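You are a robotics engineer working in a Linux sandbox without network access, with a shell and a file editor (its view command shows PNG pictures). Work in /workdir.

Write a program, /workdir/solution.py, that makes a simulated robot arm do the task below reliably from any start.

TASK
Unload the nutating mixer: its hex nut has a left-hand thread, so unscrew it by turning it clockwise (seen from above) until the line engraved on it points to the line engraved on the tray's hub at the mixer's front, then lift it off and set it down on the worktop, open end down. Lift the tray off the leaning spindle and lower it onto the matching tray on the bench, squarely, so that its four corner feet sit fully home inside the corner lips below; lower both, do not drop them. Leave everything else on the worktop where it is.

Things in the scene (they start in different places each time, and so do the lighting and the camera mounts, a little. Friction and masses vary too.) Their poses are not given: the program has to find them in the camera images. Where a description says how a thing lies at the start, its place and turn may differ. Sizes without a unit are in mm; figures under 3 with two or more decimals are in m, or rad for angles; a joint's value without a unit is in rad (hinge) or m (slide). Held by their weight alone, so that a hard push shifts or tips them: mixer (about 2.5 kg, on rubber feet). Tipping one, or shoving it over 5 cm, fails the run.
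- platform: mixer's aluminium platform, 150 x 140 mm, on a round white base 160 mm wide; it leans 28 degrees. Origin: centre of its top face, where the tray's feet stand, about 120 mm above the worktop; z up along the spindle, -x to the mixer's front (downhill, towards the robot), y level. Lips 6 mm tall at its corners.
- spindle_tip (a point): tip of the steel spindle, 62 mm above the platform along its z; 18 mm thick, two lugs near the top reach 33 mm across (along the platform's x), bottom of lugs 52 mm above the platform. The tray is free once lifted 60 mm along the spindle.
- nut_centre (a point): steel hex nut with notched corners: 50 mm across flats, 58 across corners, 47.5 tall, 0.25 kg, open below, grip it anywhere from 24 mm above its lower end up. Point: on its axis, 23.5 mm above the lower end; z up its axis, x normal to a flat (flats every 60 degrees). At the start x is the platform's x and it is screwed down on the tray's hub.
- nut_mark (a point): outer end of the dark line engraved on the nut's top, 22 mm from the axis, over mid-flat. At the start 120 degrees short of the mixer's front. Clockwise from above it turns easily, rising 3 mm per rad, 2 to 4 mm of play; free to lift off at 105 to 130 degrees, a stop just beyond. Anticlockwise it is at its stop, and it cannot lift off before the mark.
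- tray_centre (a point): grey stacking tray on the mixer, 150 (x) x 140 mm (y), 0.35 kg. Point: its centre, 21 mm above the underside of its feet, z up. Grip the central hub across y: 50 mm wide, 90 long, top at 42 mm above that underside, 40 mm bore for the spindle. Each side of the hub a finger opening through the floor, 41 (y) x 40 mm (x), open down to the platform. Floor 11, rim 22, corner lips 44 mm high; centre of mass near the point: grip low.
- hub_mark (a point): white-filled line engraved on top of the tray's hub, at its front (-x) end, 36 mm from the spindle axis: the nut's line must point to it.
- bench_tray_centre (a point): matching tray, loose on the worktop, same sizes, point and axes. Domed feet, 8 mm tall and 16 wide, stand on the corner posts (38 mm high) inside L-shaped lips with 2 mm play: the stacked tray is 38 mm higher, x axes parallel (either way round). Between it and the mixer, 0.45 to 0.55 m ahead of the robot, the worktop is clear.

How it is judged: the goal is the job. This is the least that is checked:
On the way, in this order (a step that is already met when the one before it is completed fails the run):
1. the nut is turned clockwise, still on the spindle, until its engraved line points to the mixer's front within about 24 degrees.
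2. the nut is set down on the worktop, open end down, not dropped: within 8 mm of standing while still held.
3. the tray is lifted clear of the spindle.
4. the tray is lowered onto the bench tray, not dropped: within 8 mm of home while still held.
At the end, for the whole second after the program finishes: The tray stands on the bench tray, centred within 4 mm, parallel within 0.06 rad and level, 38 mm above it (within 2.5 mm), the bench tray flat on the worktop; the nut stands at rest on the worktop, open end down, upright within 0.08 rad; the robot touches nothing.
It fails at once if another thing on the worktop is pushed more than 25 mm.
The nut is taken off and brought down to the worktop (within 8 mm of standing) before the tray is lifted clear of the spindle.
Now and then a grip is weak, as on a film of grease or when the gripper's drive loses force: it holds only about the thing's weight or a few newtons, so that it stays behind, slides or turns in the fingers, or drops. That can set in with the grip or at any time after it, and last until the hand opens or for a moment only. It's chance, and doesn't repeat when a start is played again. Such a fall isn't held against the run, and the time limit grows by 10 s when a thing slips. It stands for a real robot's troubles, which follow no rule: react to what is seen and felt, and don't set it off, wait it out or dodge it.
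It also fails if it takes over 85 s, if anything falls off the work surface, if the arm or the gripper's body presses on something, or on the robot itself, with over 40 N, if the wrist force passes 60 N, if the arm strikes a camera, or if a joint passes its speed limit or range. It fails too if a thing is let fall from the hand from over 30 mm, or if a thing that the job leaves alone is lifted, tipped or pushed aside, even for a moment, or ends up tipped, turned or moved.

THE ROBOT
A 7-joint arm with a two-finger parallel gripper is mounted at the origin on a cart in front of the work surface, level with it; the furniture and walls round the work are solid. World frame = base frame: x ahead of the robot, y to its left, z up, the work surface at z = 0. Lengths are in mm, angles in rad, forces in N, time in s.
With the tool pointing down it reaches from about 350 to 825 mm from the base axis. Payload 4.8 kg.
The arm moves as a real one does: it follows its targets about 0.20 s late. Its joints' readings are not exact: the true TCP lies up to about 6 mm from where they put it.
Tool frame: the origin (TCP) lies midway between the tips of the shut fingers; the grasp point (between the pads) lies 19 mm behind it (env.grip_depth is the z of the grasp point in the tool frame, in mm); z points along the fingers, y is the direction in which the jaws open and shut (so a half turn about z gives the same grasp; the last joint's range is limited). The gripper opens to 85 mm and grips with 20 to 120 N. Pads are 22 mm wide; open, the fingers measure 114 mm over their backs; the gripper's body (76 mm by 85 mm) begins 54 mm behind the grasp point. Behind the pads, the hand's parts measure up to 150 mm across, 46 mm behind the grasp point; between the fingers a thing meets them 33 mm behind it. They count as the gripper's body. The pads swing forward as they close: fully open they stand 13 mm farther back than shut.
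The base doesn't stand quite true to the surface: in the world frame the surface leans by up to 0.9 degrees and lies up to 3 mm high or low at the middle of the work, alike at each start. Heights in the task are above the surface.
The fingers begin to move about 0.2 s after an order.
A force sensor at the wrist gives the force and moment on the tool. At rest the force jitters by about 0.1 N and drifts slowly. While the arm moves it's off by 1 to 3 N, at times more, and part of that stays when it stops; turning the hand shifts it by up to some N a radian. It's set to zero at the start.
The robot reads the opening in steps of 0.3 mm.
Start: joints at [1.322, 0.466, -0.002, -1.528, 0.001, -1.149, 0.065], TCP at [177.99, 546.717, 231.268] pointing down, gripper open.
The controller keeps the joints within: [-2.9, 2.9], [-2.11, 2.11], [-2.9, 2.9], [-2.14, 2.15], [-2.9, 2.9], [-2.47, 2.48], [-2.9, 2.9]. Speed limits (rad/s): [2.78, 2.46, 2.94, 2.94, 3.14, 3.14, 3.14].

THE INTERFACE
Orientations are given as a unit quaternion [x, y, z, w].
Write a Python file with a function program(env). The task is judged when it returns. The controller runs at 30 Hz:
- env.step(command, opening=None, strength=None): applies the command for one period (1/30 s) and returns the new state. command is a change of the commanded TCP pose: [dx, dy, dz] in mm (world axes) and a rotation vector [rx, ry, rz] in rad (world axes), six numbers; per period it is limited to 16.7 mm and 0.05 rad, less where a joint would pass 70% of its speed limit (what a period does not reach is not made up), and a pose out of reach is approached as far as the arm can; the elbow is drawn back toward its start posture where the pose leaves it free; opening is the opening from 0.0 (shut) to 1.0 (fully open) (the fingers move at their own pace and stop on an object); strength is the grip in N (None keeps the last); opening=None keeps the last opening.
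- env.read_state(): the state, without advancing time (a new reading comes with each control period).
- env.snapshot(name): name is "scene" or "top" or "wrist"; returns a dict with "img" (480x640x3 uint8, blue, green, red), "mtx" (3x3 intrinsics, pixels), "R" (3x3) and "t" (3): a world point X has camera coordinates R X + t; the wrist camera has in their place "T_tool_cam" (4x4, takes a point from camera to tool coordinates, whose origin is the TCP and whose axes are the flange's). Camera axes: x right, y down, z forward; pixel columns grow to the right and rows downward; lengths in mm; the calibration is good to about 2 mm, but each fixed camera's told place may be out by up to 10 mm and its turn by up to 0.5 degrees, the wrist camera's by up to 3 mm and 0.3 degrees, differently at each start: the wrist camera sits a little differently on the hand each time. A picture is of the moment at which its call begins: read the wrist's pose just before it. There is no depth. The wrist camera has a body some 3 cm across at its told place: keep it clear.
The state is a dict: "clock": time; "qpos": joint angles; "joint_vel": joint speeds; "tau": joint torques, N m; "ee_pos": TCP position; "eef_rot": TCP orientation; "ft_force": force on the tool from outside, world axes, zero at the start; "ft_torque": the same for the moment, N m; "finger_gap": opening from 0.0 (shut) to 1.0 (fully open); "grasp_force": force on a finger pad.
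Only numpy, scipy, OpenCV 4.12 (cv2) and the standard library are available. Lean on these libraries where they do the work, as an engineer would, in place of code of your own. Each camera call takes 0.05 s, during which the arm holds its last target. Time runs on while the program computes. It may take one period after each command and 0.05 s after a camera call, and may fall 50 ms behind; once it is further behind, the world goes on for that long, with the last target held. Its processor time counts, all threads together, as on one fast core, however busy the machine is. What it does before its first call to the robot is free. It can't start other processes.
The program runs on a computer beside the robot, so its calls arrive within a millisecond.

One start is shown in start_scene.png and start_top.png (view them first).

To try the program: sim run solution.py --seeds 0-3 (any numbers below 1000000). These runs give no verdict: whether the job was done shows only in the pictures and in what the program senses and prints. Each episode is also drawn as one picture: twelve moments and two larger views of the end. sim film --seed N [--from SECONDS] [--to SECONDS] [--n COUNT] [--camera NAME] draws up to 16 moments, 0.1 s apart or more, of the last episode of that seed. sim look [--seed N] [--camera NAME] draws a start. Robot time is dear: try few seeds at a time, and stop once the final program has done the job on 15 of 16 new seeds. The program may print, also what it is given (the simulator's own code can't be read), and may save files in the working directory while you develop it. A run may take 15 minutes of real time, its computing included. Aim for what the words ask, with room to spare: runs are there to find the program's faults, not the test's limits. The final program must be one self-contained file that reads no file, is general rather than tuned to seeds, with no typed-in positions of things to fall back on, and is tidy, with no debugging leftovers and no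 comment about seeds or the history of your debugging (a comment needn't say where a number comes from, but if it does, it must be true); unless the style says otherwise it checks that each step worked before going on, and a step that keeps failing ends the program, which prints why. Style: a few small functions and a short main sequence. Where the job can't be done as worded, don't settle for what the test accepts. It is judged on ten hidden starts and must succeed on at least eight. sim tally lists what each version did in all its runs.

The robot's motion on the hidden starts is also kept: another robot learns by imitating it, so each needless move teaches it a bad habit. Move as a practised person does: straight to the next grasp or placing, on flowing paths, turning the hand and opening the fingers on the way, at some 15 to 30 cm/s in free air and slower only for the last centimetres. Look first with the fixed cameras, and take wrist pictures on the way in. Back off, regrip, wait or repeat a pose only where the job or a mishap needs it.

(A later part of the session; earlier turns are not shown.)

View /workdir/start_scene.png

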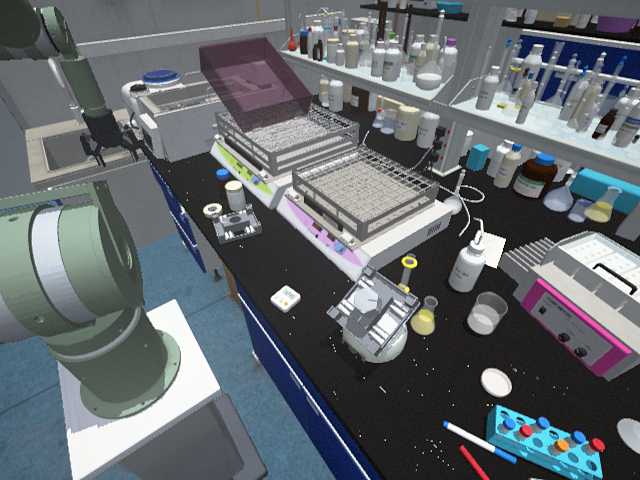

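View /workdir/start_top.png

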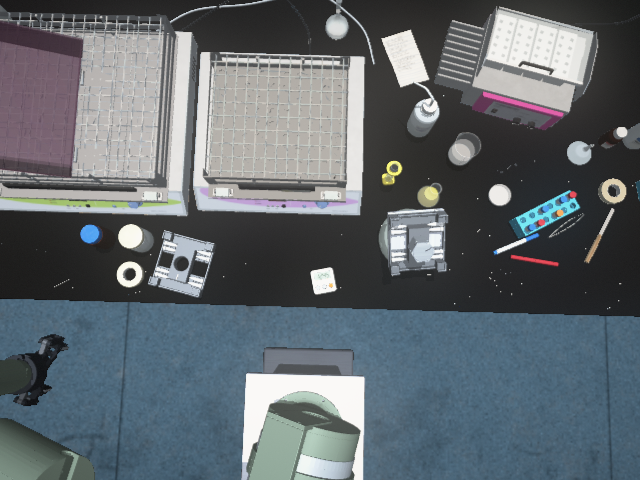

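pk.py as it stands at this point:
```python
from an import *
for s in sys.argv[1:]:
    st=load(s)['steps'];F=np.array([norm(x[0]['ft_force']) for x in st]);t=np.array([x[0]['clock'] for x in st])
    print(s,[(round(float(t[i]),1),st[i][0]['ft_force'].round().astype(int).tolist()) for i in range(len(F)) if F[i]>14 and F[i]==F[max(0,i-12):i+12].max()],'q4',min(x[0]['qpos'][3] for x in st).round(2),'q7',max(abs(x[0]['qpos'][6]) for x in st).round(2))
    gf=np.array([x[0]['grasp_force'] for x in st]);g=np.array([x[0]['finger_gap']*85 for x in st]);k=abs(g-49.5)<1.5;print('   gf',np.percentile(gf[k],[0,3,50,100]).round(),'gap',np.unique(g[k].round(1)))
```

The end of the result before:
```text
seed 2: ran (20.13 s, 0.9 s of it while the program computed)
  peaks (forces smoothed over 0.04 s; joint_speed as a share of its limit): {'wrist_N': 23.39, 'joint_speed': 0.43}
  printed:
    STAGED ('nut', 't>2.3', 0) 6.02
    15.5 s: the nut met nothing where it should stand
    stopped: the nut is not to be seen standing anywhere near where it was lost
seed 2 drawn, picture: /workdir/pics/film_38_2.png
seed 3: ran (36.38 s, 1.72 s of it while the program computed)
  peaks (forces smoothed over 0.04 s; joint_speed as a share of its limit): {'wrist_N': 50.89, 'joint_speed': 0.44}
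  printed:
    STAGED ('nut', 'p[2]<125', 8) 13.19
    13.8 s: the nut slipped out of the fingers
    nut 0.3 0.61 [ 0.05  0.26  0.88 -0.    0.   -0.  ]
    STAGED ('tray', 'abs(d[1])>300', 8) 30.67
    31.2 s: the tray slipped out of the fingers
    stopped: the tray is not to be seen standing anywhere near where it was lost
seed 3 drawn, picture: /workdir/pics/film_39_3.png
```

```bash
cd /workdir; python3 an.py 2 f 5 21 | cut -c1-150; cp a.png b.png; python3 pk.py 3; python3 an.py 3 f 12 40 | cut -c1-150
```

View /workdir/b.png

View /workdir/a.png

```text
4 6.75 NUT 0.26 28 [449.8 303.4 156.2 -41.4 -26.6  11.6] d [-0.8  2.2 -0.4 -1.  -1.   0.1]
4 6.75 NUT 0.28 29 [448.1 304.4 153.9 -42.1 -28.8  12. ] d [-0.   1.  -1.2  0.4  0.7  0.3]
5 7.43 NUT 0.26 28 [446.5 305.4 167.  -46.  -24.1  13.8] d [-0.1 -1.2 -2.8  0.  -0.1 -0.1]
5 7.43 NUT 0.31 35 [448.  310.2 152.4 -47.3 -31.6  14.3] d [ 0.4  0.7 -4.2 -0.8 -0.4  0.3]
6 8.98 NUT 0.16 17 [462.8 120.5 124.8 -19.6  -4.8   0.6] d [ 0.1 -1.2  3.   0.1  0.3 -0.3]
6 8.98 NUT 0.29 18 [451.3 125.2 131.5 -19.   22.3   0.7] d [ 1.4 -0.9  3.7  0.  -0.   0. ]
7 9.43 NUT 0.17 18 [502.6  97.1  47.8 -14.4   0.7  -0.6] d [ 0.6 -1.3  2.3  0.1  0.2 -0.2]
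7 9.43 NUT 0.2 12 [490.1 101.   54.4 -14.5  30.4  -0.7] d [ 1.6 -0.9  1.1  0.   0.1 -0. ]
8 16.95 NUT 0.0 0 [443.4 304.  166.1 -28.8 -26.6   6.2] d [0. 0. 0. 0. 0. 0.]
8 16.95 NUT 0.0 0 [443.4 304.  166.1 -28.8 -26.6   6.2] d [0. 0. 0. 0. 0. 0.]
8 16.95 NUT 0.0 0 [450.3 302.2 152.4 -39.8 -25.1  11. ] d [0. 0. 0. 0. 0. 0.]
8 16.95 NUT 0.0 0 [450.3 302.2 152.4 -39.8 -25.1  11. ] d [0. 0. 0. 0. 0. 0.]
8 16.95 NUT 0.0 0 [446.7 303.1 159.5 -39.8 -25.1  11. ] d [0. 0. 0. 0. 0. 0.]
8 16.95 NUT 0.0 0 [446.7 303.1 159.5 -39.8 -25.1  11. ] d [0. 0. 0. 0. 0. 0.]
8 16.95 NUT 0.0 0 [443.2 304.1 166.6 -39.8 -25.1  11. ] d [0. 0. 0. 0. 0. 0.]
8 16.95 NUT 0.0 0 [443.2 304.1 166.6 -39.8 -25.1  11. ] d [0. 0. 0. 0. 0. 0.]
8 16.95 NUT 0.41 27 [407.  -14.1  -4.7   1.9   0.1  -1. ] d [ 0.2 -0.   0.2 -0.6 -0.8  0.2]
8 16.95 NUT 0.42 27 [407.1 -14.2  -4.8   2.   -0.3  -1.1] d [ 0.1 -0.1 -0.1 -0.1 -0.4  0.2]
8 16.95 NUT 0.26 21 [409.1 -13.6  -4.3  46.7   1.   -0.1] d [-3.7 -2.2  0.5 -0.3 -0.2  0.2]
8 16.95 NUT 0.28 21 [410.  -13.2  -5.   46.5   1.   -0.3] d [ 0.9  0.4 -0.6 -0.2 -0.2 -0.3]
8 16.95 NUT 0.5 43 [414.3 -14.2  -4.9  30.    0.7  -0.4] d [ 1.5  2.1 -0.1 -0.4 -0.4 -6.5]
8 16.95 NUT 0.5 45 [413.8 -14.5  -5.7  29.8   1.2  -0.5] d [-0.5 -0.3 -0.7 -0.3  0.3 -0.2]
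8 16.95 NUT 0.41 28 [414.5 -13.4  -5.1  28.2   0.9  -0. ] d [ 1.2  1.  -0.2 -0.1 -0.1 -1.8]
8 16.95 NUT 0.4 27 [414.1 -13.9  -5.2  29.1   1.1  -0.1] d [-0.4 -0.5 -0.2 -0.2  0.1  0.9]
9 18.61 NUT 0.0 0 [443.4 304.  166.1 -28.8 -26.6   6.2] d [0. 0. 0. 0. 0. 0.]
9 18.61 NUT 0.0 0 [443.4 304.  166.1 -28.8 -26.6   6.2] d [0. 0. 0. 0. 0. 0.]
9 18.61 NUT 0.0 0 [450.3 302.2 152.4 -39.8 -25.1  11. ] d [0. 0. 0. 0. 0. 0.]
9 18.61 NUT 0.0 0 [450.3 302.2 152.4 -39.8 -25.1  11. ] d [0. 0. 0. 0. 0. 0.]
9 18.61 NUT 0.0 0 [446.7 303.1 159.5 -39.8 -25.1  11. ] d [0. 0. 0. 0. 0. 0.]
9 18.61 NUT 0.0 0 [446.7 303.1 159.5 -39.8 -25.1  11. ] d [0. 0. 0. 0. 0. 0.]
9 18.61 NUT 0.0 0 [443.2 304.1 166.6 -39.8 -25.1  11. ] d [0. 0. 0. 0. 0. 0.]
9 18.61 NUT 0.0 0 [443.2 304.1 166.6 -39.8 -25.1  11. ] d [0. 0. 0. 0. 0. 0.]
9 18.61 NUT 0.33 42 [410.8 -14.2  -4.8  27.7   1.   -0.7] d [ 0.1 -0.8 -0.4 -0.6 -0.2  4.2]
9 18.61 NUT 0.33 42 [410.6 -14.9  -5.7  28.4   1.   -1.2] d [-0.2 -0.6 -0.8 -0.5 -0.2  0.7]
9 18.61 NUT 0.28 41 [407.6 -12.5  -6.9  -1.5   0.6  -1.8] d [-1.3 -2.5 -2.1 -1.4 -0.2 -1.4]
9 18.61 NUT 0.31 44 [406.8 -13.7  -8.5  -1.3   0.5  -3. ] d [-0.7 -1.2 -1.6 -1.1 -0.1  0.2]
9 18.61 NUT 0.25 37 [408.5 -11.   -5.1   5.    0.7  -1.3] d [-0.1 -0.1 -0.7 -1.  -0.3 -3.3]
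9 18.61 NUT 0.3 42 [407.7 -12.9  -7.3   3.3   0.3  -2.3] d [-0.9 -1.9 -2.2 -1.  -0.4 -1.7]
9 18.61 NUT 0.33 42 [410.7 -14.4  -5.3  28.1   1.1  -0.7] d [ 0.1 -1.  -0.9 -0.7 -0.2  1.5]
9 18.61 NUT 0.33 41 [410.4 -15.   -6.   28.6   1.1  -1.1] d [-0.3 -0.5 -0.8 -0.4 -0.2  0.5]
3 [(11.1, [-21, -2, 25]), (18.6, [-7, 7, 53])] q4 -1.94 q7 1.72
   gf [ 0. 21. 22. 28.] gap [48.5 49.5 49.8 50.5]
7 13.11 NUT 0.47 42 [ 524.9 -167.7  133.3  -18.7   -4.     5.9] d [ 0.2 -0.   0.2 -0.1 -0.1  0. ]
7 13.11 NUT 0.47 42 [ 524.9 -167.7  133.3  -18.7   -4.     5.9] d [ 0.2 -0.   0.2 -0.1 -0.1  0. ]
8 13.56 NUT 0.17 17 [ 512.5 -141.3   51.     0.7   -0.     0.9] d [-1.6 -2.4  2.4  0.1 -0.  -0.1]
8 13.56 NUT 0.15 21 [ 525.5 -139.4   18.1    0.5   -7.4    0.8] d [ 0.  -1.1 -0.7  0.  -0.5 -0.1]
9 15.51 NUT 0.0 0 [ 524.5 -343.8  165.6  -12.3  -26.3    7.2] d [0. 0. 0. 0. 0. 0.]
9 15.51 NUT 0.0 0 [ 524.5 -343.8  165.6  -12.3  -26.3    7.2] d [0. 0. 0. 0. 0. 0.]
9 15.51 NUT 0.0 0 [ 531.5 -343.4  151.8  -23.3  -24.7   11.9] d [0. 0. 0. 0. 0. 0.]
9 15.51 NUT 0.0 0 [ 531.5 -343.4  151.8  -23.3  -24.7   11.9] d [0. 0. 0. 0. 0. 0.]
9 15.51 NUT 0.0 0 [ 527.9 -343.6  159.   -23.3  -24.7   11.9] d [0. 0. 0. 0. 0. 0.]
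9 15.51 NUT 0.0 0 [ 527.9 -343.6  159.   -23.3  -24.7   11.9] d [0. 0. 0. 0. 0. 0.]
9 15.51 NUT 0.0 0 [ 524.2 -343.8  166.1  -23.3  -24.7   11.9] d [0. 0. 0. 0. 0. 0.]
9 15.51 NUT 0.0 0 [ 524.2 -343.8  166.1  -23.3  -24.7   11.9] d [0. 0. 0. 0. 0. 0.]
9 15.51 NUT 0.3 25 [402.5 -85.8  -4.2  41.7   0.7   1. ] d [ 0.7 -0.6  1.1 -0.   0.4  1.7]
9 15.51 NUT 0.32 27 [403.6 -86.9  -2.6  42.    1.    1.3] d [ 1.1 -1.1  1.7  0.1  0.4  0.4]
9 15.51 NUT 0.61 61 [ 564.7 -134.8   -5.4   25.8    1.3    1. ] d [-0.  -0.1  1.8  0.1  0.8  2.4]
9 15.51 NUT 0.61 61 [ 564.6 -134.9   -5.2   25.9    1.5    1.1] d [-0.1 -0.   0.3 -0.   0.2  0.1]
9 15.51 NUT 0.24 23 [397.8 -80.7  -5.7  17.    1.4   0.9] d [-1.6  5.2 -0.4  0.1  0.8 -3. ]
9 15.51 NUT 0.31 26 [403.  -78.9  -5.9  17.3   1.4   0.7] d [ 5.2  1.8 -0.2 -0.2  0.   0.2]
9 15.51 NUT 0.61 61 [ 564.7 -134.8   -5.4   25.9    1.3    1. ] d [-0.  -0.1  1.8  0.   0.9 -0.7]
9 15.51 NUT 0.61 61 [ 564.6 -134.9   -5.2   25.9    1.5    1.1] d [-0.1 -0.   0.2 -0.   0.2  0. ]
10 16.52 NUT 0.53 58 [ 565.3 -135.    -5.4  -34.1    1.2   -0.3] d [ 0.7 -0.1 -0.2  0.1 -0.6  0.1]
11 16.9 NUT 0.54 118 [ 565.4 -134.9   -5.9  -34.2    0.9   -0.2] d [ 0.1  0.  -0.5 -0.1 -0.4 -0.2]
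11 16.9 NUT 0.54 118 [ 565.4 -134.9   -5.9  -34.3    0.9   -0.2] d [ 0.1  0.  -0.5 -0.1 -0.4 -0.2]
12 18.98 NUT 0.44 39 [ 564.2 -134.3    5.5  -34.3    1.5   -0.3] d [ 0.4 -0.1  0.1  0.2  0.5  0. ]
12 18.98 NUT 0.44 39 [ 564.2 -134.3    5.5  -34.3    1.5   -0.3] d [ 0.4 -0.1  0.1  0.2  0.5  0. ]
13 19.8 NUT 0.5 48 [ 543.8 -135.8   43.7  -18.5    0.6    0.1] d [-0.5  0.1 -1.4 -0.2 -0.5 -0. ]
13 19.8 NUT 0.5 48 [ 543.8 -135.8   43.7  -18.5    0.6    0.1] d [-0.5  0.1 -1.4 -0.2 -0.5 -0. ]
14 20.22 NUT 0.48 44 [ 515.1 -137.7   43.7    0.     0.2    0.3] d [ 0.  -0.   0.1  0.   0.   0. ]
14 20.22 NUT 0.48 44 [ 515.1 -137.7   43.7    0.     0.2    0.3] d [ 0.  -0.   0.1  0.   0.   0. ]
15 24.43 NUT 0.61 70 [ 510.1 -136.9   -5.4    2.6    1.     0.3] d [ 0.   0.3  0.6 -0.   0.2 -0. ]
16 25.75 TRAY 0.66 355 [ 551.4 -341.9  111.4    2.6  -27.1    0.3] d [-0.5  0.3 -0.8 -0.   0.2 -0.1]
17 26.13 TRAY 0.63 662 [ 551.9 -341.7  111.9    2.7  -27.2    0.4] d [ 0.4  0.1  0.5  0.1 -0.2  0.1]
17 26.13 TRAY 0.63 662 [ 551.9 -341.7  111.9    2.7  -27.3    0.4] d [ 0.4  0.1  0.5  0.1 -0.2  0.1]
18 28.72 TRAY 0.54 153 [ 547.8 -343.1  131.2    3.   -26.8    0.2] d [-0.1  0.2  0.3 -0.   0.5 -0. ]
18 28.72 TRAY 0.54 153 [ 547.8 -343.1  131.2    3.   -26.8    0.2] d [-0.1  0.2  0.3 -0.   0.5 -0. ]
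19 33.0 TRAY 0.19 96 [537.3  24.7  40.5   2.8 -11.5   0.3] d [-1.9 -2.9  1.2  0.  -0.8  0.7]
19 33.0 TRAY 0.19 99 [535.2  28.7  49.4   2.8 -11.5   1.7] d [-2.   4.1  8.9  1.4  0.1  0.3]
19 33.0 TRAY 0.17 100 [541.6 162.6  27.2   3.6 -11.5   0.2] d [-0.2 -3.3  9.8  0.3 -0.8 -0.2]
19 33.0 TRAY 0.19 111 [541.5 165.4  30.3   3.3 -12.6   1.5] d [-0.1  2.8  3.1  1.3 -1.  -0.1]
19 33.0 TRAY 0.15 90 [433.5 151.1  -6.2 -13.1   1.7   9.3] d [ 1.5 -1.3 -1.6 -2.1  1.   0.2]
19 33.0 TRAY 0.16 94 [431.6 152.3  -8.1 -13.4   1.    9.3] d [-2.   1.1 -1.9 -0.2 -0.6 -0.3]
19 33.0 TRAY 0.21 122 [553.6 166.1 -13.8  -0.3 -13.5   0. ] d [ 5.7  1.3 -9.2 -0.6 -2.8 -0.7]
19 33.0 TRAY 0.21 121 [553.5 161.6 -13.1  -0.2 -13.6  -0.9] d [-0.1 -4.5  0.7 -0.9 -0.2 -0.1]
20 34.46 TRAY 0.23 153 [506.7 186.5 -11.9  -0.5  -6.7   0.6] d [ 1.   7.6 -7.2  1.1  3.9  1. ]
20 34.46 TRAY 0.26 160 [506.7 183.3 -13.1  -0.4  -6.1   1.4] d [-0.1 -3.2 -1.2  0.8  0.6  0.1]
20 34.46 TRAY 0.17 99 [438.8 135.9  51.4 -14.8   1.4  12.6] d [ 2.6 -3.2 12.1  1.  -0.4  0.1]
20 34.46 TRAY 0.15 87 [437.8 130.6  53.7 -14.7   0.3  12.7] d [-1.  -5.3  2.3 -0.2 -1.   0.1]
20 34.46 TRAY 0.15 90 [406.  160.6  -6.5 -15.1   0.   13. ] d [-1.7  1.4 -1.9  1.1 -1.8 -0.1]
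20 34.46 TRAY 0.16 90 [406.4 160.4  -5.9 -15.2  -0.9  13.3] d [ 0.4 -0.2  0.6  0.1 -0.9 -0.1]
20 34.46 TRAY 0.14 82 [424.1 141.7  27.6 -14.7   0.9  12.9] d [-1.  -6.8 10.2  1.2 -1.   0.3]
20 34.46 TRAY 0.15 86 [425.5 147.5  22.1 -14.9   0.4  12.1] d [ 1.4  5.7 -5.5 -0.9 -0.3 -0.2]
```

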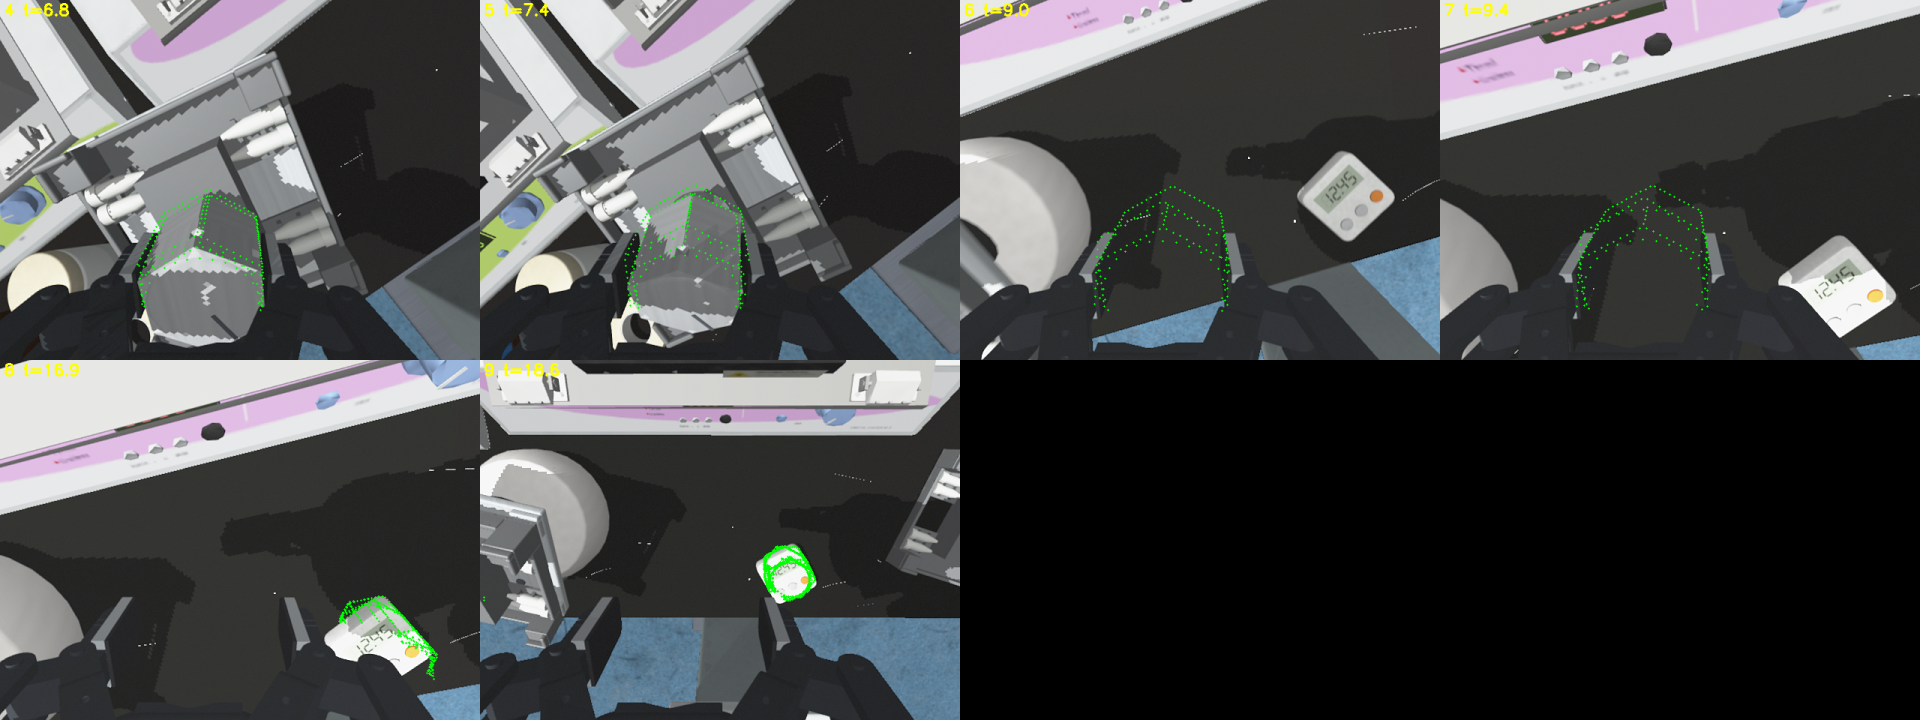

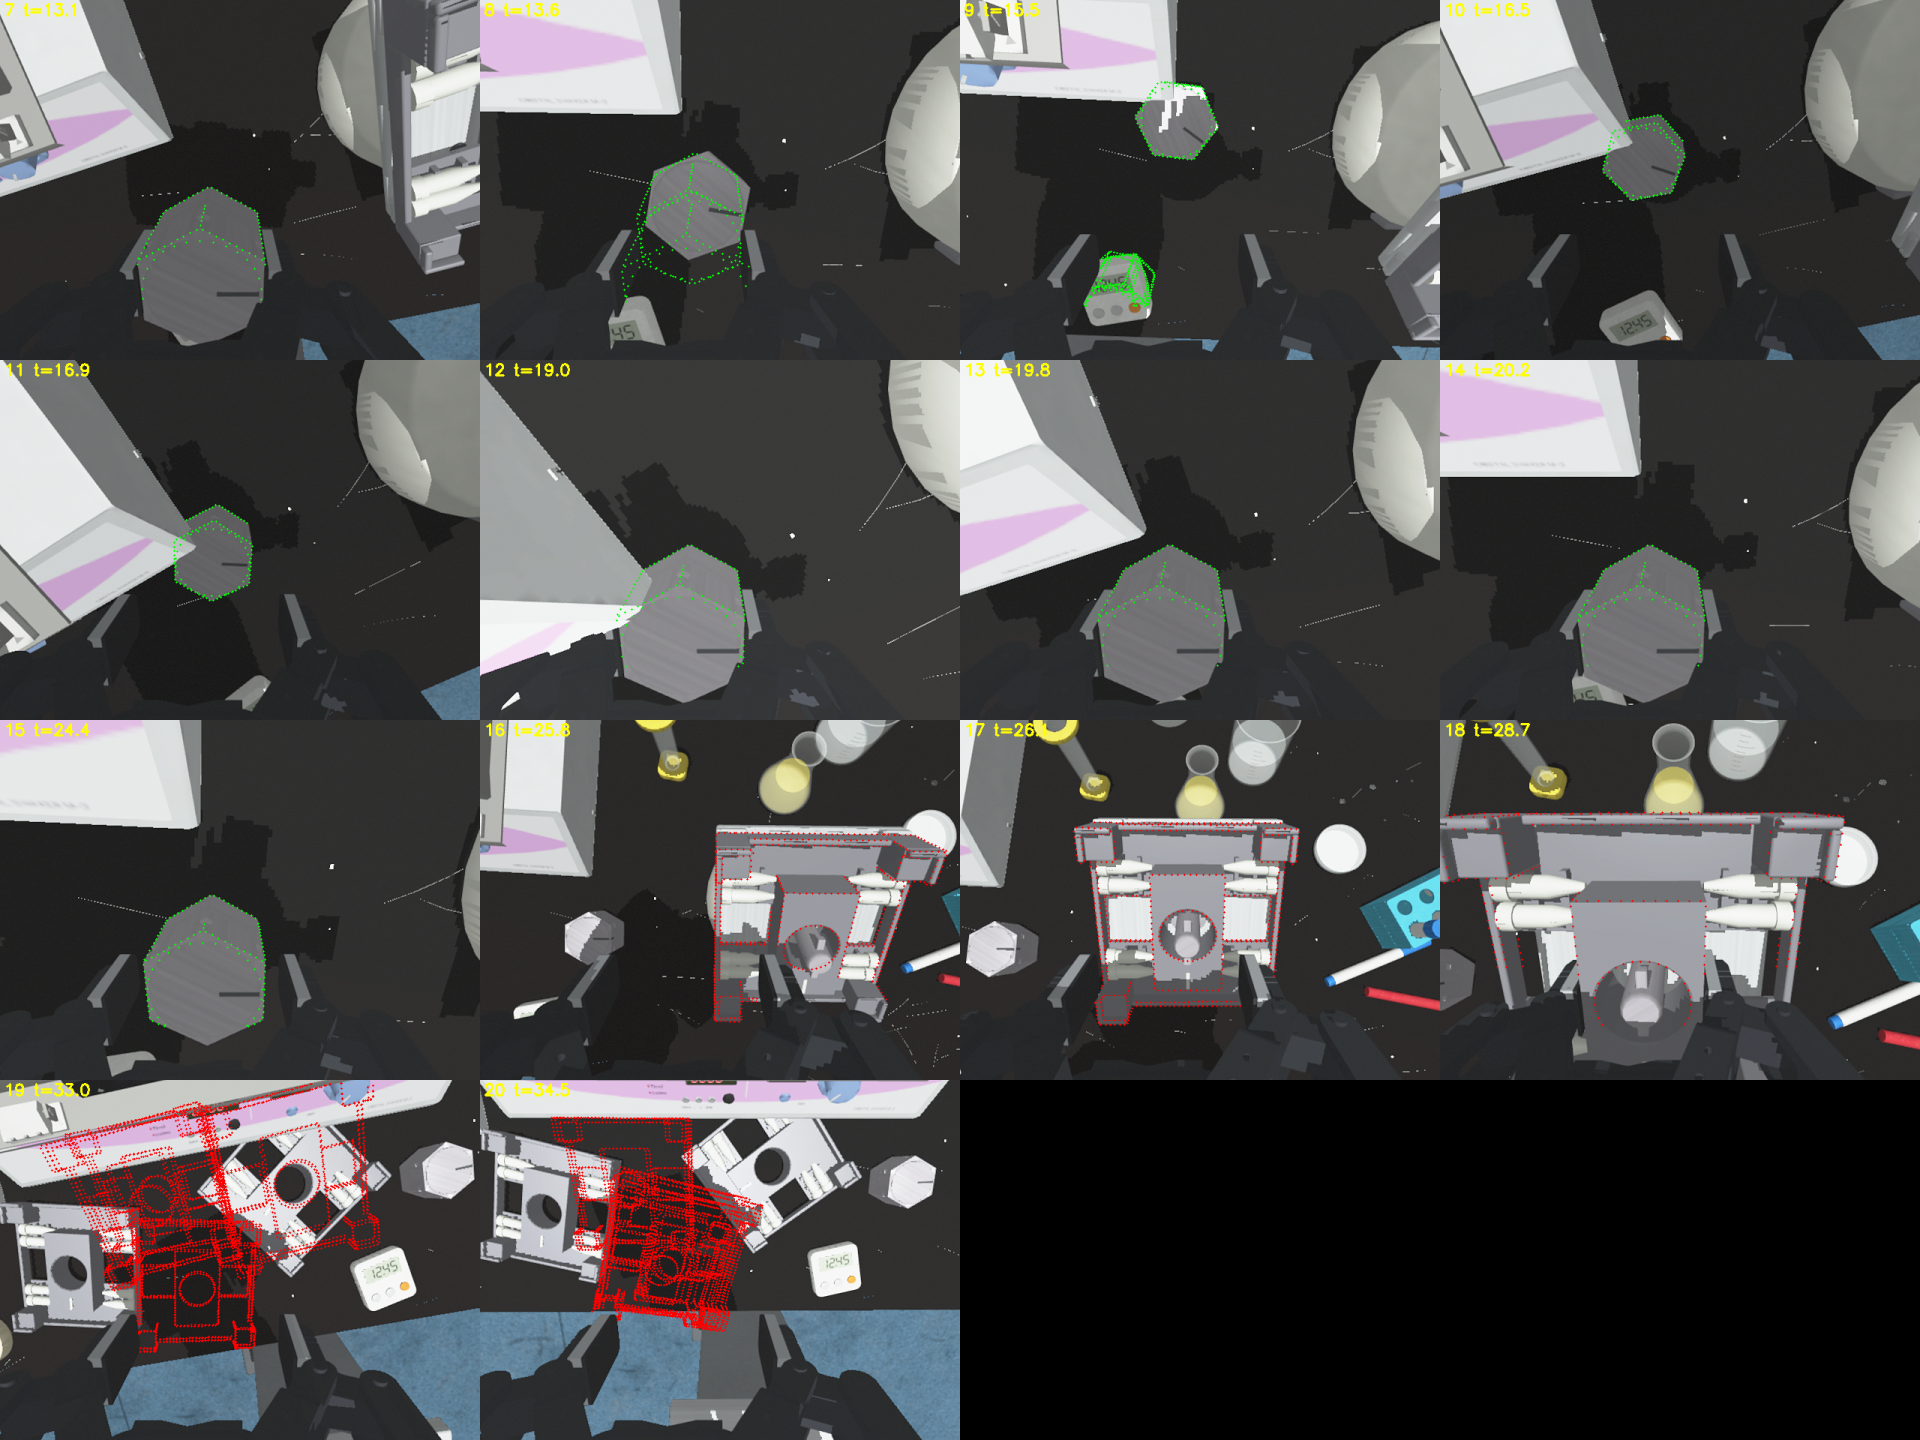

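```bash
cd /workdir; python3 an.py 3 s 17.8 19 1 | cut -c1-180; python3 an.py 3 s 10.6 11.4 1 | cut -c1-180
```

```text
17.82 [ 566. -133.    6.] err [ 0.2  1.6 -0.1] trim [ 0.1 -0.3 -0.5] give [0. 0. 0.] F [-0.2 -0.4 -0.3] M [-0.01 -0.01 -0.  ] gap 69.9 gf 0  [-0.07 -1.63 -0.73  0.37]
17.85 [ 566. -133.    5.] err [0.3 1.7 0.4] trim [ 0.1 -0.3 -0.5] give [0. 0. 0.] F [-0.5  0.3 -0.2] M [ 0.02 -0.01 -0.01] gap 69.9 gf 0  [-0.06 -1.63 -0.73  0.37]
17.88 [ 566. -134.    4.] err [0.4 1.4 0.8] trim [ 0.1 -0.3 -0.5] give [0. 0. 0.] F [-0.3 -0.5 -0.8] M [-0.   -0.01 -0.  ] gap 69.9 gf 0  [-0.06 -1.63 -0.73  0.37]
17.92 [ 566. -134.    4.] err [0.5 1.1 1. ] trim [ 0.1 -0.4 -0.5] give [0. 0. 0.] F [-0.2 -0.4 -0.5] M [-0.   -0.01 -0.  ] gap 69.9 gf 0  [-0.06 -1.63 -0.73  0.37]
17.95 [ 566. -134.    4.] err [0.5 0.9 1.2] trim [ 0.1 -0.4 -0.5] give [0. 0. 0.] F [-0.3 -0.1  0.1] M [-0.01 -0.01 -0.  ] gap 69.9 gf 0 S [-0.06 -1.63 -0.73  0.37]
17.98 [ 566. -134.    3.] err [0.6 0.7 1.2] trim [ 0.1 -0.4 -0.5] give [0. 0. 0.] F [-0.1 -0.5  0.1] M [-0.01 -0.01 -0.01] gap 69.9 gf 0 S [-0.06 -1.63 -0.73  0.37]
18.02 [ 566. -134.    3.] err [0.6 0.6 1.1] trim [ 0.  -0.4 -0.5] give [0. 0. 0.] F [-0.3 -0.6  0.3] M [-0.01 -0.01  0.01] gap 69.9 gf 0 S [-0.06 -1.63 -0.73  0.37]
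18.05 [ 566. -134.    3.] err [0.6 0.5 1. ] trim [ 0.  -0.5 -0.5] give [0. 0. 0.] F [-0.3 -0.5  0.1] M [-0.01 -0.   -0.  ] gap 69.9 gf 0 S [-0.06 -1.63 -0.72  0.37]
18.08 [ 566. -135.    3.] err [0.6 0.4 0.9] trim [-0.  -0.5 -0.5] give [0. 0. 0.] F [-0.  -0.4  0.3] M [ 0.   -0.01 -0.02] gap 69.9 gf 0 S [-0.06 -1.63 -0.72  0.37]
18.12 [ 566. -135.    3.] err [0.6 0.3 0.8] trim [-0.  -0.5 -0.5] give [0. 0. 0.] F [-0.4 -0.6  0.3] M [-0.01 -0.01 -0.  ] gap 69.9 gf 0 S [-0.06 -1.63 -0.72  0.37]
18.15 [ 566. -135.    3.] err [0.6 0.3 0.7] trim [-0.1 -0.5 -0.5] give [0. 0. 0.] F [ 0.1 -0.7  0.4] M [-0.01 -0.01 -0.  ] gap 66.6 gf 0 S [-0.06 -1.63 -0.72  0.37]
18.18 [ 566. -135.    3.] err [0.5 0.2 0.6] trim [-0.1 -0.5 -0.5] give [0. 0. 0.] F [ 0.2 -0.9  0.1] M [-0.   -0.01 -0.  ] gap 61.9 gf 0 S [-0.06 -1.63 -0.72  0.37]
18.22 [ 566. -135.    3.] err [0.4 0.2 0.5] trim [-0.1 -0.5 -0.5] give [0. 0. 0.] F [ 0.4 -0.9  0.4] M [-0.01 -0.01  0.01] gap 57.2 gf 0 S [-0.06 -1.63 -0.72  0.37]
18.25 [ 566. -135.    3.] err [0.4 0.1 0.4] trim [-0.1 -0.5 -0.5] give [0. 0. 0.] F [ 0.3 -0.7  0.3] M [-0.01 -0.01 -0.  ] gap 53.2 gf 0 S [-0.06 -1.63 -0.72  0.37]
18.28 [ 566. -135.    2.] err [0.3 0.1 0.3] trim [-0.1 -0.5 -0.5] give [0. 0. 0.] F [ 0.2 -0.7  0.5] M [-0.06  0.01  0.  ] gap 51.2 gf 0 S [-0.06 -1.63 -0.72  0.37]
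18.32 [ 566. -135.    2.] err [0.2 0.  0.2] trim [-0.1 -0.5 -0.5] give [0. 0. 0.] F [ 0.6 -0.3  7.4] M [-0.06 -0.04  0.03] gap 49.8 gf 5 S [-0.06 -1.63 -0.72  0.37]
18.35 [ 566. -135.    2.] err [0.2 0.  0.2] trim [-0.1 -0.5 -0.5] give [ 0.  -0.   0.1] F [-1.4  3.7 23.8] M [ 0.59  0.45 -0.02] gap 49.5 gf 21 S [-0.05 -1.63 -0.72  0.38]
18.38 [ 566. -135.    2.] err [ 0.2 -0.   0.2] trim [-0.1 -0.5 -0.5] give [-0.   0.1  0.3] F [-5.   4.2 29.4] M [ 0.75  1.14 -0.03] gap 49.5 gf 21 S [-0.05 -1.63 -0.72  0.38]
18.42 [ 566. -135.    2.] err [ 0.3 -0.   0.2] trim [-0.2 -0.5 -0.5] give [-0.1  0.1  0.6] F [-6.7  4.1 32.6] M [ 0.69  1.38 -0.  ] gap 49.5 gf 22 S [-0.05 -1.63 -0.72  0.38]
18.45 [ 566. -135.    2.] err [ 0.3 -0.1  0.1] trim [-0.2 -0.5 -0.5] give [-0.2  0.2  0.8] F [-6.9  5.6 36. ] M [ 0.94  1.46 -0.02] gap 49.5 gf 22 S [-0.05 -1.63 -0.72  0.38]
18.48 [ 566. -135.    2.] err [ 0.4 -0.1  0.1] trim [-0.2 -0.5 -0.5] give [-0.3  0.3  1. ] F [-7.5  6.  39.6] M [ 1.07  1.58 -0.  ] gap 49.5 gf 22 S [-0.05 -1.63 -0.72  0.38]
18.52 [ 566. -135.    2.] err [ 0.4 -0.1  0.1] trim [-0.2 -0.5 -0.5] give [-0.4  0.4  1.3] F [-9.5  5.9 45.5] M [1.09 1.91 0.01] gap 49.5 gf 23 S [-0.05 -1.63 -0.72  0.38]
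18.55 [ 566. -135.    2.] err [ 0.5 -0.2  0. ] trim [-0.2 -0.5 -0.5] give [-0.6  0.5  1.5] F [-9.6  6.7 47.2] M [ 1.21  1.94 -0.  ] gap 49.5 gf 23 S [-0.05 -1.63 -0.72  0.38]
18.58 [ 566. -135.    2.] err [ 0.5 -0.2 -0.2] trim [-0.2 -0.5 -0.5] give [-0.7  0.6  1.7] F [-7.3  7.1 53.1] M [ 1.38  1.51 -0.01] gap 49.5 gf 24 S [-0.05 -1.63 -0.72  0.38]
18.62 [ 566. -135.    2.] err [ 0.5 -0.3 -0.5] trim [-0.3 -0.5 -0.5] give [-0.8  0.7  2. ] F [-1.9  4.9 44.1] M [0.91 0.51 0.  ] gap 49.5 gf 23 S [-0.05 -1.63 -0.72  0.38]
18.65 [ 566. -135.    2.] err [ 0.6 -0.3 -0.9] trim [-0.3 -0.5 -0.5] give [-0.8  0.8  2.2] F [ 4.7 -0.4 17.4] M [ 0.02 -0.73  0.02] gap 49.5 gf 20 S [-0.05 -1.63 -0.72  0.38]
18.68 [ 566. -135.    2.] err [ 0.4 -0.3 -1.4] trim [-0.3 -0.5 -0.5] give [-0.8  0.8  2.4] F [ 0.7 -0.8 -1.1] M [-0.08 -0.09  0.01] gap 49.5 gf 21 S [-0.05 -1.64 -0.72  0.38]
18.72 [ 565. -135.    3.] err [ 0.2 -0.1 -2. ] trim [-0.3 -0.5 -0.5] give [-0.8  0.8  2.4] F [-0.  -0.5 -2.4] M [-0.   -0.02 -0.01] gap 49.5 gf 21 S [-0.05 -1.64 -0.72  0.38]
18.75 [ 565. -135.    3.] err [-0.1 -0.  -2.8] trim [-0.3 -0.5 -0.5] give [-0.8  0.8  2.4] F [-0.3 -0.3 -3. ] M [0.   0.01 0.  ] gap 49.5 gf 21 S [-0.05 -1.64 -0.72  0.38]
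18.78 [ 565. -134.    3.] err [-0.2  0.  -3.4] trim [-0.3 -0.5 -0.5] give [-0.8  0.7  2.4] F [ 0.7 -0.5 -3.1] M [-0.01 -0.07 -0.  ] gap 49.5 gf 21 S [-0.05 -1.64 -0.72  0.38]
18.82 [ 564. -134.    4.] err [-0.7  0.1 -3.8] trim [-0.3 -0.5 -0.5] give [-0.8  0.7  2.4] F [-0.  -0.4 -3.1] M [ 0.  0. -0.] gap 49.5 gf 21 S [-0.05 -1.64 -0.73  0.38]
18.85 [ 564. -134.    6.] err [-1.3  0.1 -4. ] trim [-0.3 -0.5 -0.5] give [-0.8  0.7  2.4] F [-0.8 -0.4 -2.9] M [ 0.01  0.03 -0.  ] gap 49.5 gf 21 S [-0.05 -1.64 -0.73  0.38]
18.88 [ 563. -134.    7.] err [-1.5  0.1 -3.8] trim [-0.3 -0.5 -0.5] give [-0.8  0.7  2.3] F [-0.2 -0.  -3.1] M [ 0.01  0.01 -0.  ] gap 49.5 gf 21 S [-0.05 -1.64 -0.73  0.38]
18.92 [ 564. -134.    9.] err [-1.4  0.1 -3.2] trim [-0.3 -0.5 -0.5] give [-0.8  0.7  2.3] F [-0.1 -0.5 -2.2] M [ 0.01  0.   -0.  ] gap 49.5 gf 21 S [-0.05 -1.64 -0.74  0.38]
18.95 [ 564. -134.   11.] err [-1.1  0.  -2.5] trim [-0.3 -0.5 -0.5] give [-0.8  0.7  2.3] F [ 0.1 -0.1 -2.5] M [-0.01 -0.    0.  ] gap 49.5 gf 21 S [-0.05 -1.64 -0.74  0.38]
18.98 [ 564. -134.   14.] err [-0.9 -0.  -1.7] trim [-0.3 -0.5 -0.5] give [-0.8  0.7  2.3] F [-0.7 -0.1 -2.1] M [ 0.    0.   -0.02] gap 49.5 gf 21 S [-0.05 -1.64 -0.74  0.38]
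10.61 [ 526. -344.  162.] err [-5.1 -0.6  0.2] trim [0.1 0.2 0.1] give [ 5.3  0.4 -0.2] F [ 0.3 -1.3 -2.6] M [-0.14  0.31 -0.06] gap 49.5 gf 24 S [-0.18 -1.71 -0.69  0.13]
10.64 [ 526. -344.  162.] err [-5.1 -0.6  0.2] trim [0.1 0.2 0.1] give [ 5.3  0.4 -0.2] F [-0.4 -1.  -2.9] M [-0.11  0.33 -0.07] gap 49.5 gf 24 S [-0.18 -1.71 -0.69  0.16]
10.68 [ 526. -344.  162.] err [-5.1 -0.6  0.1] trim [0.1 0.2 0.1] give [ 5.3  0.4 -0.2] F [-0.4 -0.9 -3.1] M [-0.12  0.36 -0.05] gap 49.5 gf 24 S [-0.18 -1.71 -0.69  0.18]
10.71 [ 526. -344.  162.] err [-5.2 -0.6  0.1] trim [0.1 0.2 0.1] give [ 5.3  0.4 -0.3] F [ 0.4 -0.7 -2.6] M [-0.09  0.38 -0.04] gap 49.5 gf 24 S [-0.18 -1.71 -0.69  0.2 ]
10.74 [ 526. -344.  162.] err [-5.2 -0.6 -0. ] trim [0.1 0.2 0.1] give [ 5.3  0.4 -0.3] F [ 0.1 -0.4 -2.9] M [-0.09  0.41 -0.03] gap 49.5 gf 24 S [-0.18 -1.71 -0.69  0.22]
10.82 [ 526. -344.  162.] err [-5.2 -0.6 -0.1] trim [0.1 0.2 0.1] give [ 5.3  0.4 -0.3] F [-1.   0.  -2.3] M [-0.03  0.48 -0.02] gap 49.5 gf 24 S [-0.18 -1.71 -0.69  0.25]
10.86 [ 526. -344.  162.] err [-5.2 -0.6 -0.1] trim [0.1 0.2 0.1] give [ 5.3  0.4 -0.3] F [-0.4  0.1 -2.5] M [-0.03  0.49 -0.01] gap 49.5 gf 24 S [-0.18 -1.71 -0.69  0.26]
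10.89 [ 526. -344.  162.] err [-5.1 -0.6 -0.2] trim [0.1 0.2 0.1] give [ 5.3  0.4 -0.3] F [-0.8 -0.2 -2.8] M [-0.03  0.5  -0.  ] gap 49.5 gf 24 S [-0.18 -1.71 -0.69  0.27]
10.93 [ 526. -344.  162.] err [-5.1 -0.5 -0.2] trim [0.1 0.2 0.1] give [ 5.3  0.4 -0.3] F [-1.4 -0.4 -2.2] M [-0.05  0.53 -0.02] gap 49.5 gf 24 S [-0.18 -1.71 -0.69  0.27]
10.96 [ 526. -344.  162.] err [-4.7 -0.2 -0.2] trim [0.2 0.2 0.1] give [ 5.3  0.4 -0.3] F [-1.6 -0.4 -2.6] M [-0.07  0.55 -0.04] gap 49.5 gf 24 S [-0.18 -1.71 -0.69  0.28]
10.99 [ 527. -343.  162.] err [-3.8  0.4 -0. ] trim [0.2 0.2 0.1] give [ 5.3  0.4 -0.3] F [-2.5 -1.  -0.3] M [-0.18  0.69 -0.07] gap 49.5 gf 24 S [-0.18 -1.71 -0.69  0.28]
11.03 [ 528. -342.  163.] err [-2.7  0.9  0.2] trim [0.3 0.2 0.1] give [ 5.2  0.4 -0.3] F [-9.3 -2.3  8.9] M [-0.35  1.14 -0.14] gap 49.5 gf 25 S [-0.18 -1.71 -0.69  0.29]
11.06 [ 529. -342.  163.] err [-1.8  1.4  0.3] trim [0.3 0.2 0.1] give [ 5.1  0.4 -0.2] F [-18.2  -3.4  19.4] M [-0.65  1.91 -0.28] gap 49.5 gf 27 S [-0.17 -1.71 -0.69  0.29]
11.09 [ 530. -342.  163.] err [-1.3  1.4  0.1] trim [0.3 0.2 0.1] give [5.  0.3 0. ] F [-21.   -2.   25.1] M [-0.31  1.93 -0.12] gap 49.5 gf 28 S [-0.17 -1.71 -0.69  0.29]
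11.12 [ 530. -342.  163.] err [-1.3  1.3 -0.3] trim [0.4 0.2 0.1] give [4.8 0.3 0.3] F [-15.2   1.5  25.6] M [0.28 0.83 0.15] gap 49.5 gf 28 S [-0.17 -1.71 -0.69  0.29]
11.16 [ 529. -342.  163.] err [-1.2  1.3 -0.7] trim [0.4 0.2 0.1] give [4.7 0.3 0.5] F [-10.9   1.3  15. ] M [0.29 0.9  0.14] gap 49.5 gf 26 S [-0.17 -1.71 -0.69  0.3 ]
11.19 [ 529. -342.  163.] err [-0.8  1.3 -1. ] trim [0.4 0.2 0.1] give [4.6 0.3 0.7] F [-5.2 -0.3  2.1] M [-0.13  0.94 -0.06] gap 49.5 gf 25 S [-0.16 -1.71 -0.69  0.3 ]
11.22 [ 530. -342.  164.] err [-0.2  1.2 -1.2] trim [0.4 0.1 0.1] give [4.5 0.3 0.7] F [-1.4 -1.  -3.1] M [-0.19  0.64 -0.09] gap 49.5 gf 24 S [-0.16 -1.71 -0.69  0.3 ]
11.26 [ 530. -342.  165.] err [ 0.5  1.2 -1.3] trim [0.4 0.1 0.1] give [4.5 0.3 0.7] F [-1.2 -1.5 -3.9] M [-0.26  0.67 -0.12] gap 49.5 gf 24 S [-0.16 -1.71 -0.69  0.3 ]
11.29 [ 530. -342.  166.] err [ 1.1  1.2 -1.4] trim [0.4 0.1 0.1] give [4.5 0.3 0.7] F [-2.4 -1.3 -4.6] M [-0.23  0.85 -0.12] gap 49.5 gf 24 S [-0.16 -1.71 -0.69  0.31]
11.32 [ 529. -343.  168.] err [ 1.6  0.9 -1.2] trim [0.4 0.1 0.1] give [4.5 0.3 0.6] F [-3.2 -1.9 -5.7] M [-0.34  1.1  -0.16] gap 49.5 gf 24 S [-0.15 -1.71 -0.69  0.31]
11.36 [ 529. -343.  170.] err [ 2.   0.4 -0.7] trim [0.4 0.1 0.1] give [4.4 0.3 0.6] F [-1.8 -0.5 -3.1] M [-0.14  0.73 -0.07] gap 49.5 gf 24 S [-0.15 -1.71 -0.7   0.31]
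11.39 [ 529. -344.  172.] err [ 2.5 -0.1  0. ] trim [0.4 0.1 0.1] give [4.4 0.3 0.5] F [-3.4 -0.5 -4.9] M [-0.04  1.16  0.  ] gap 49.5 gf 24 S [-0.15 -1.71 -0.7   0.31]
```

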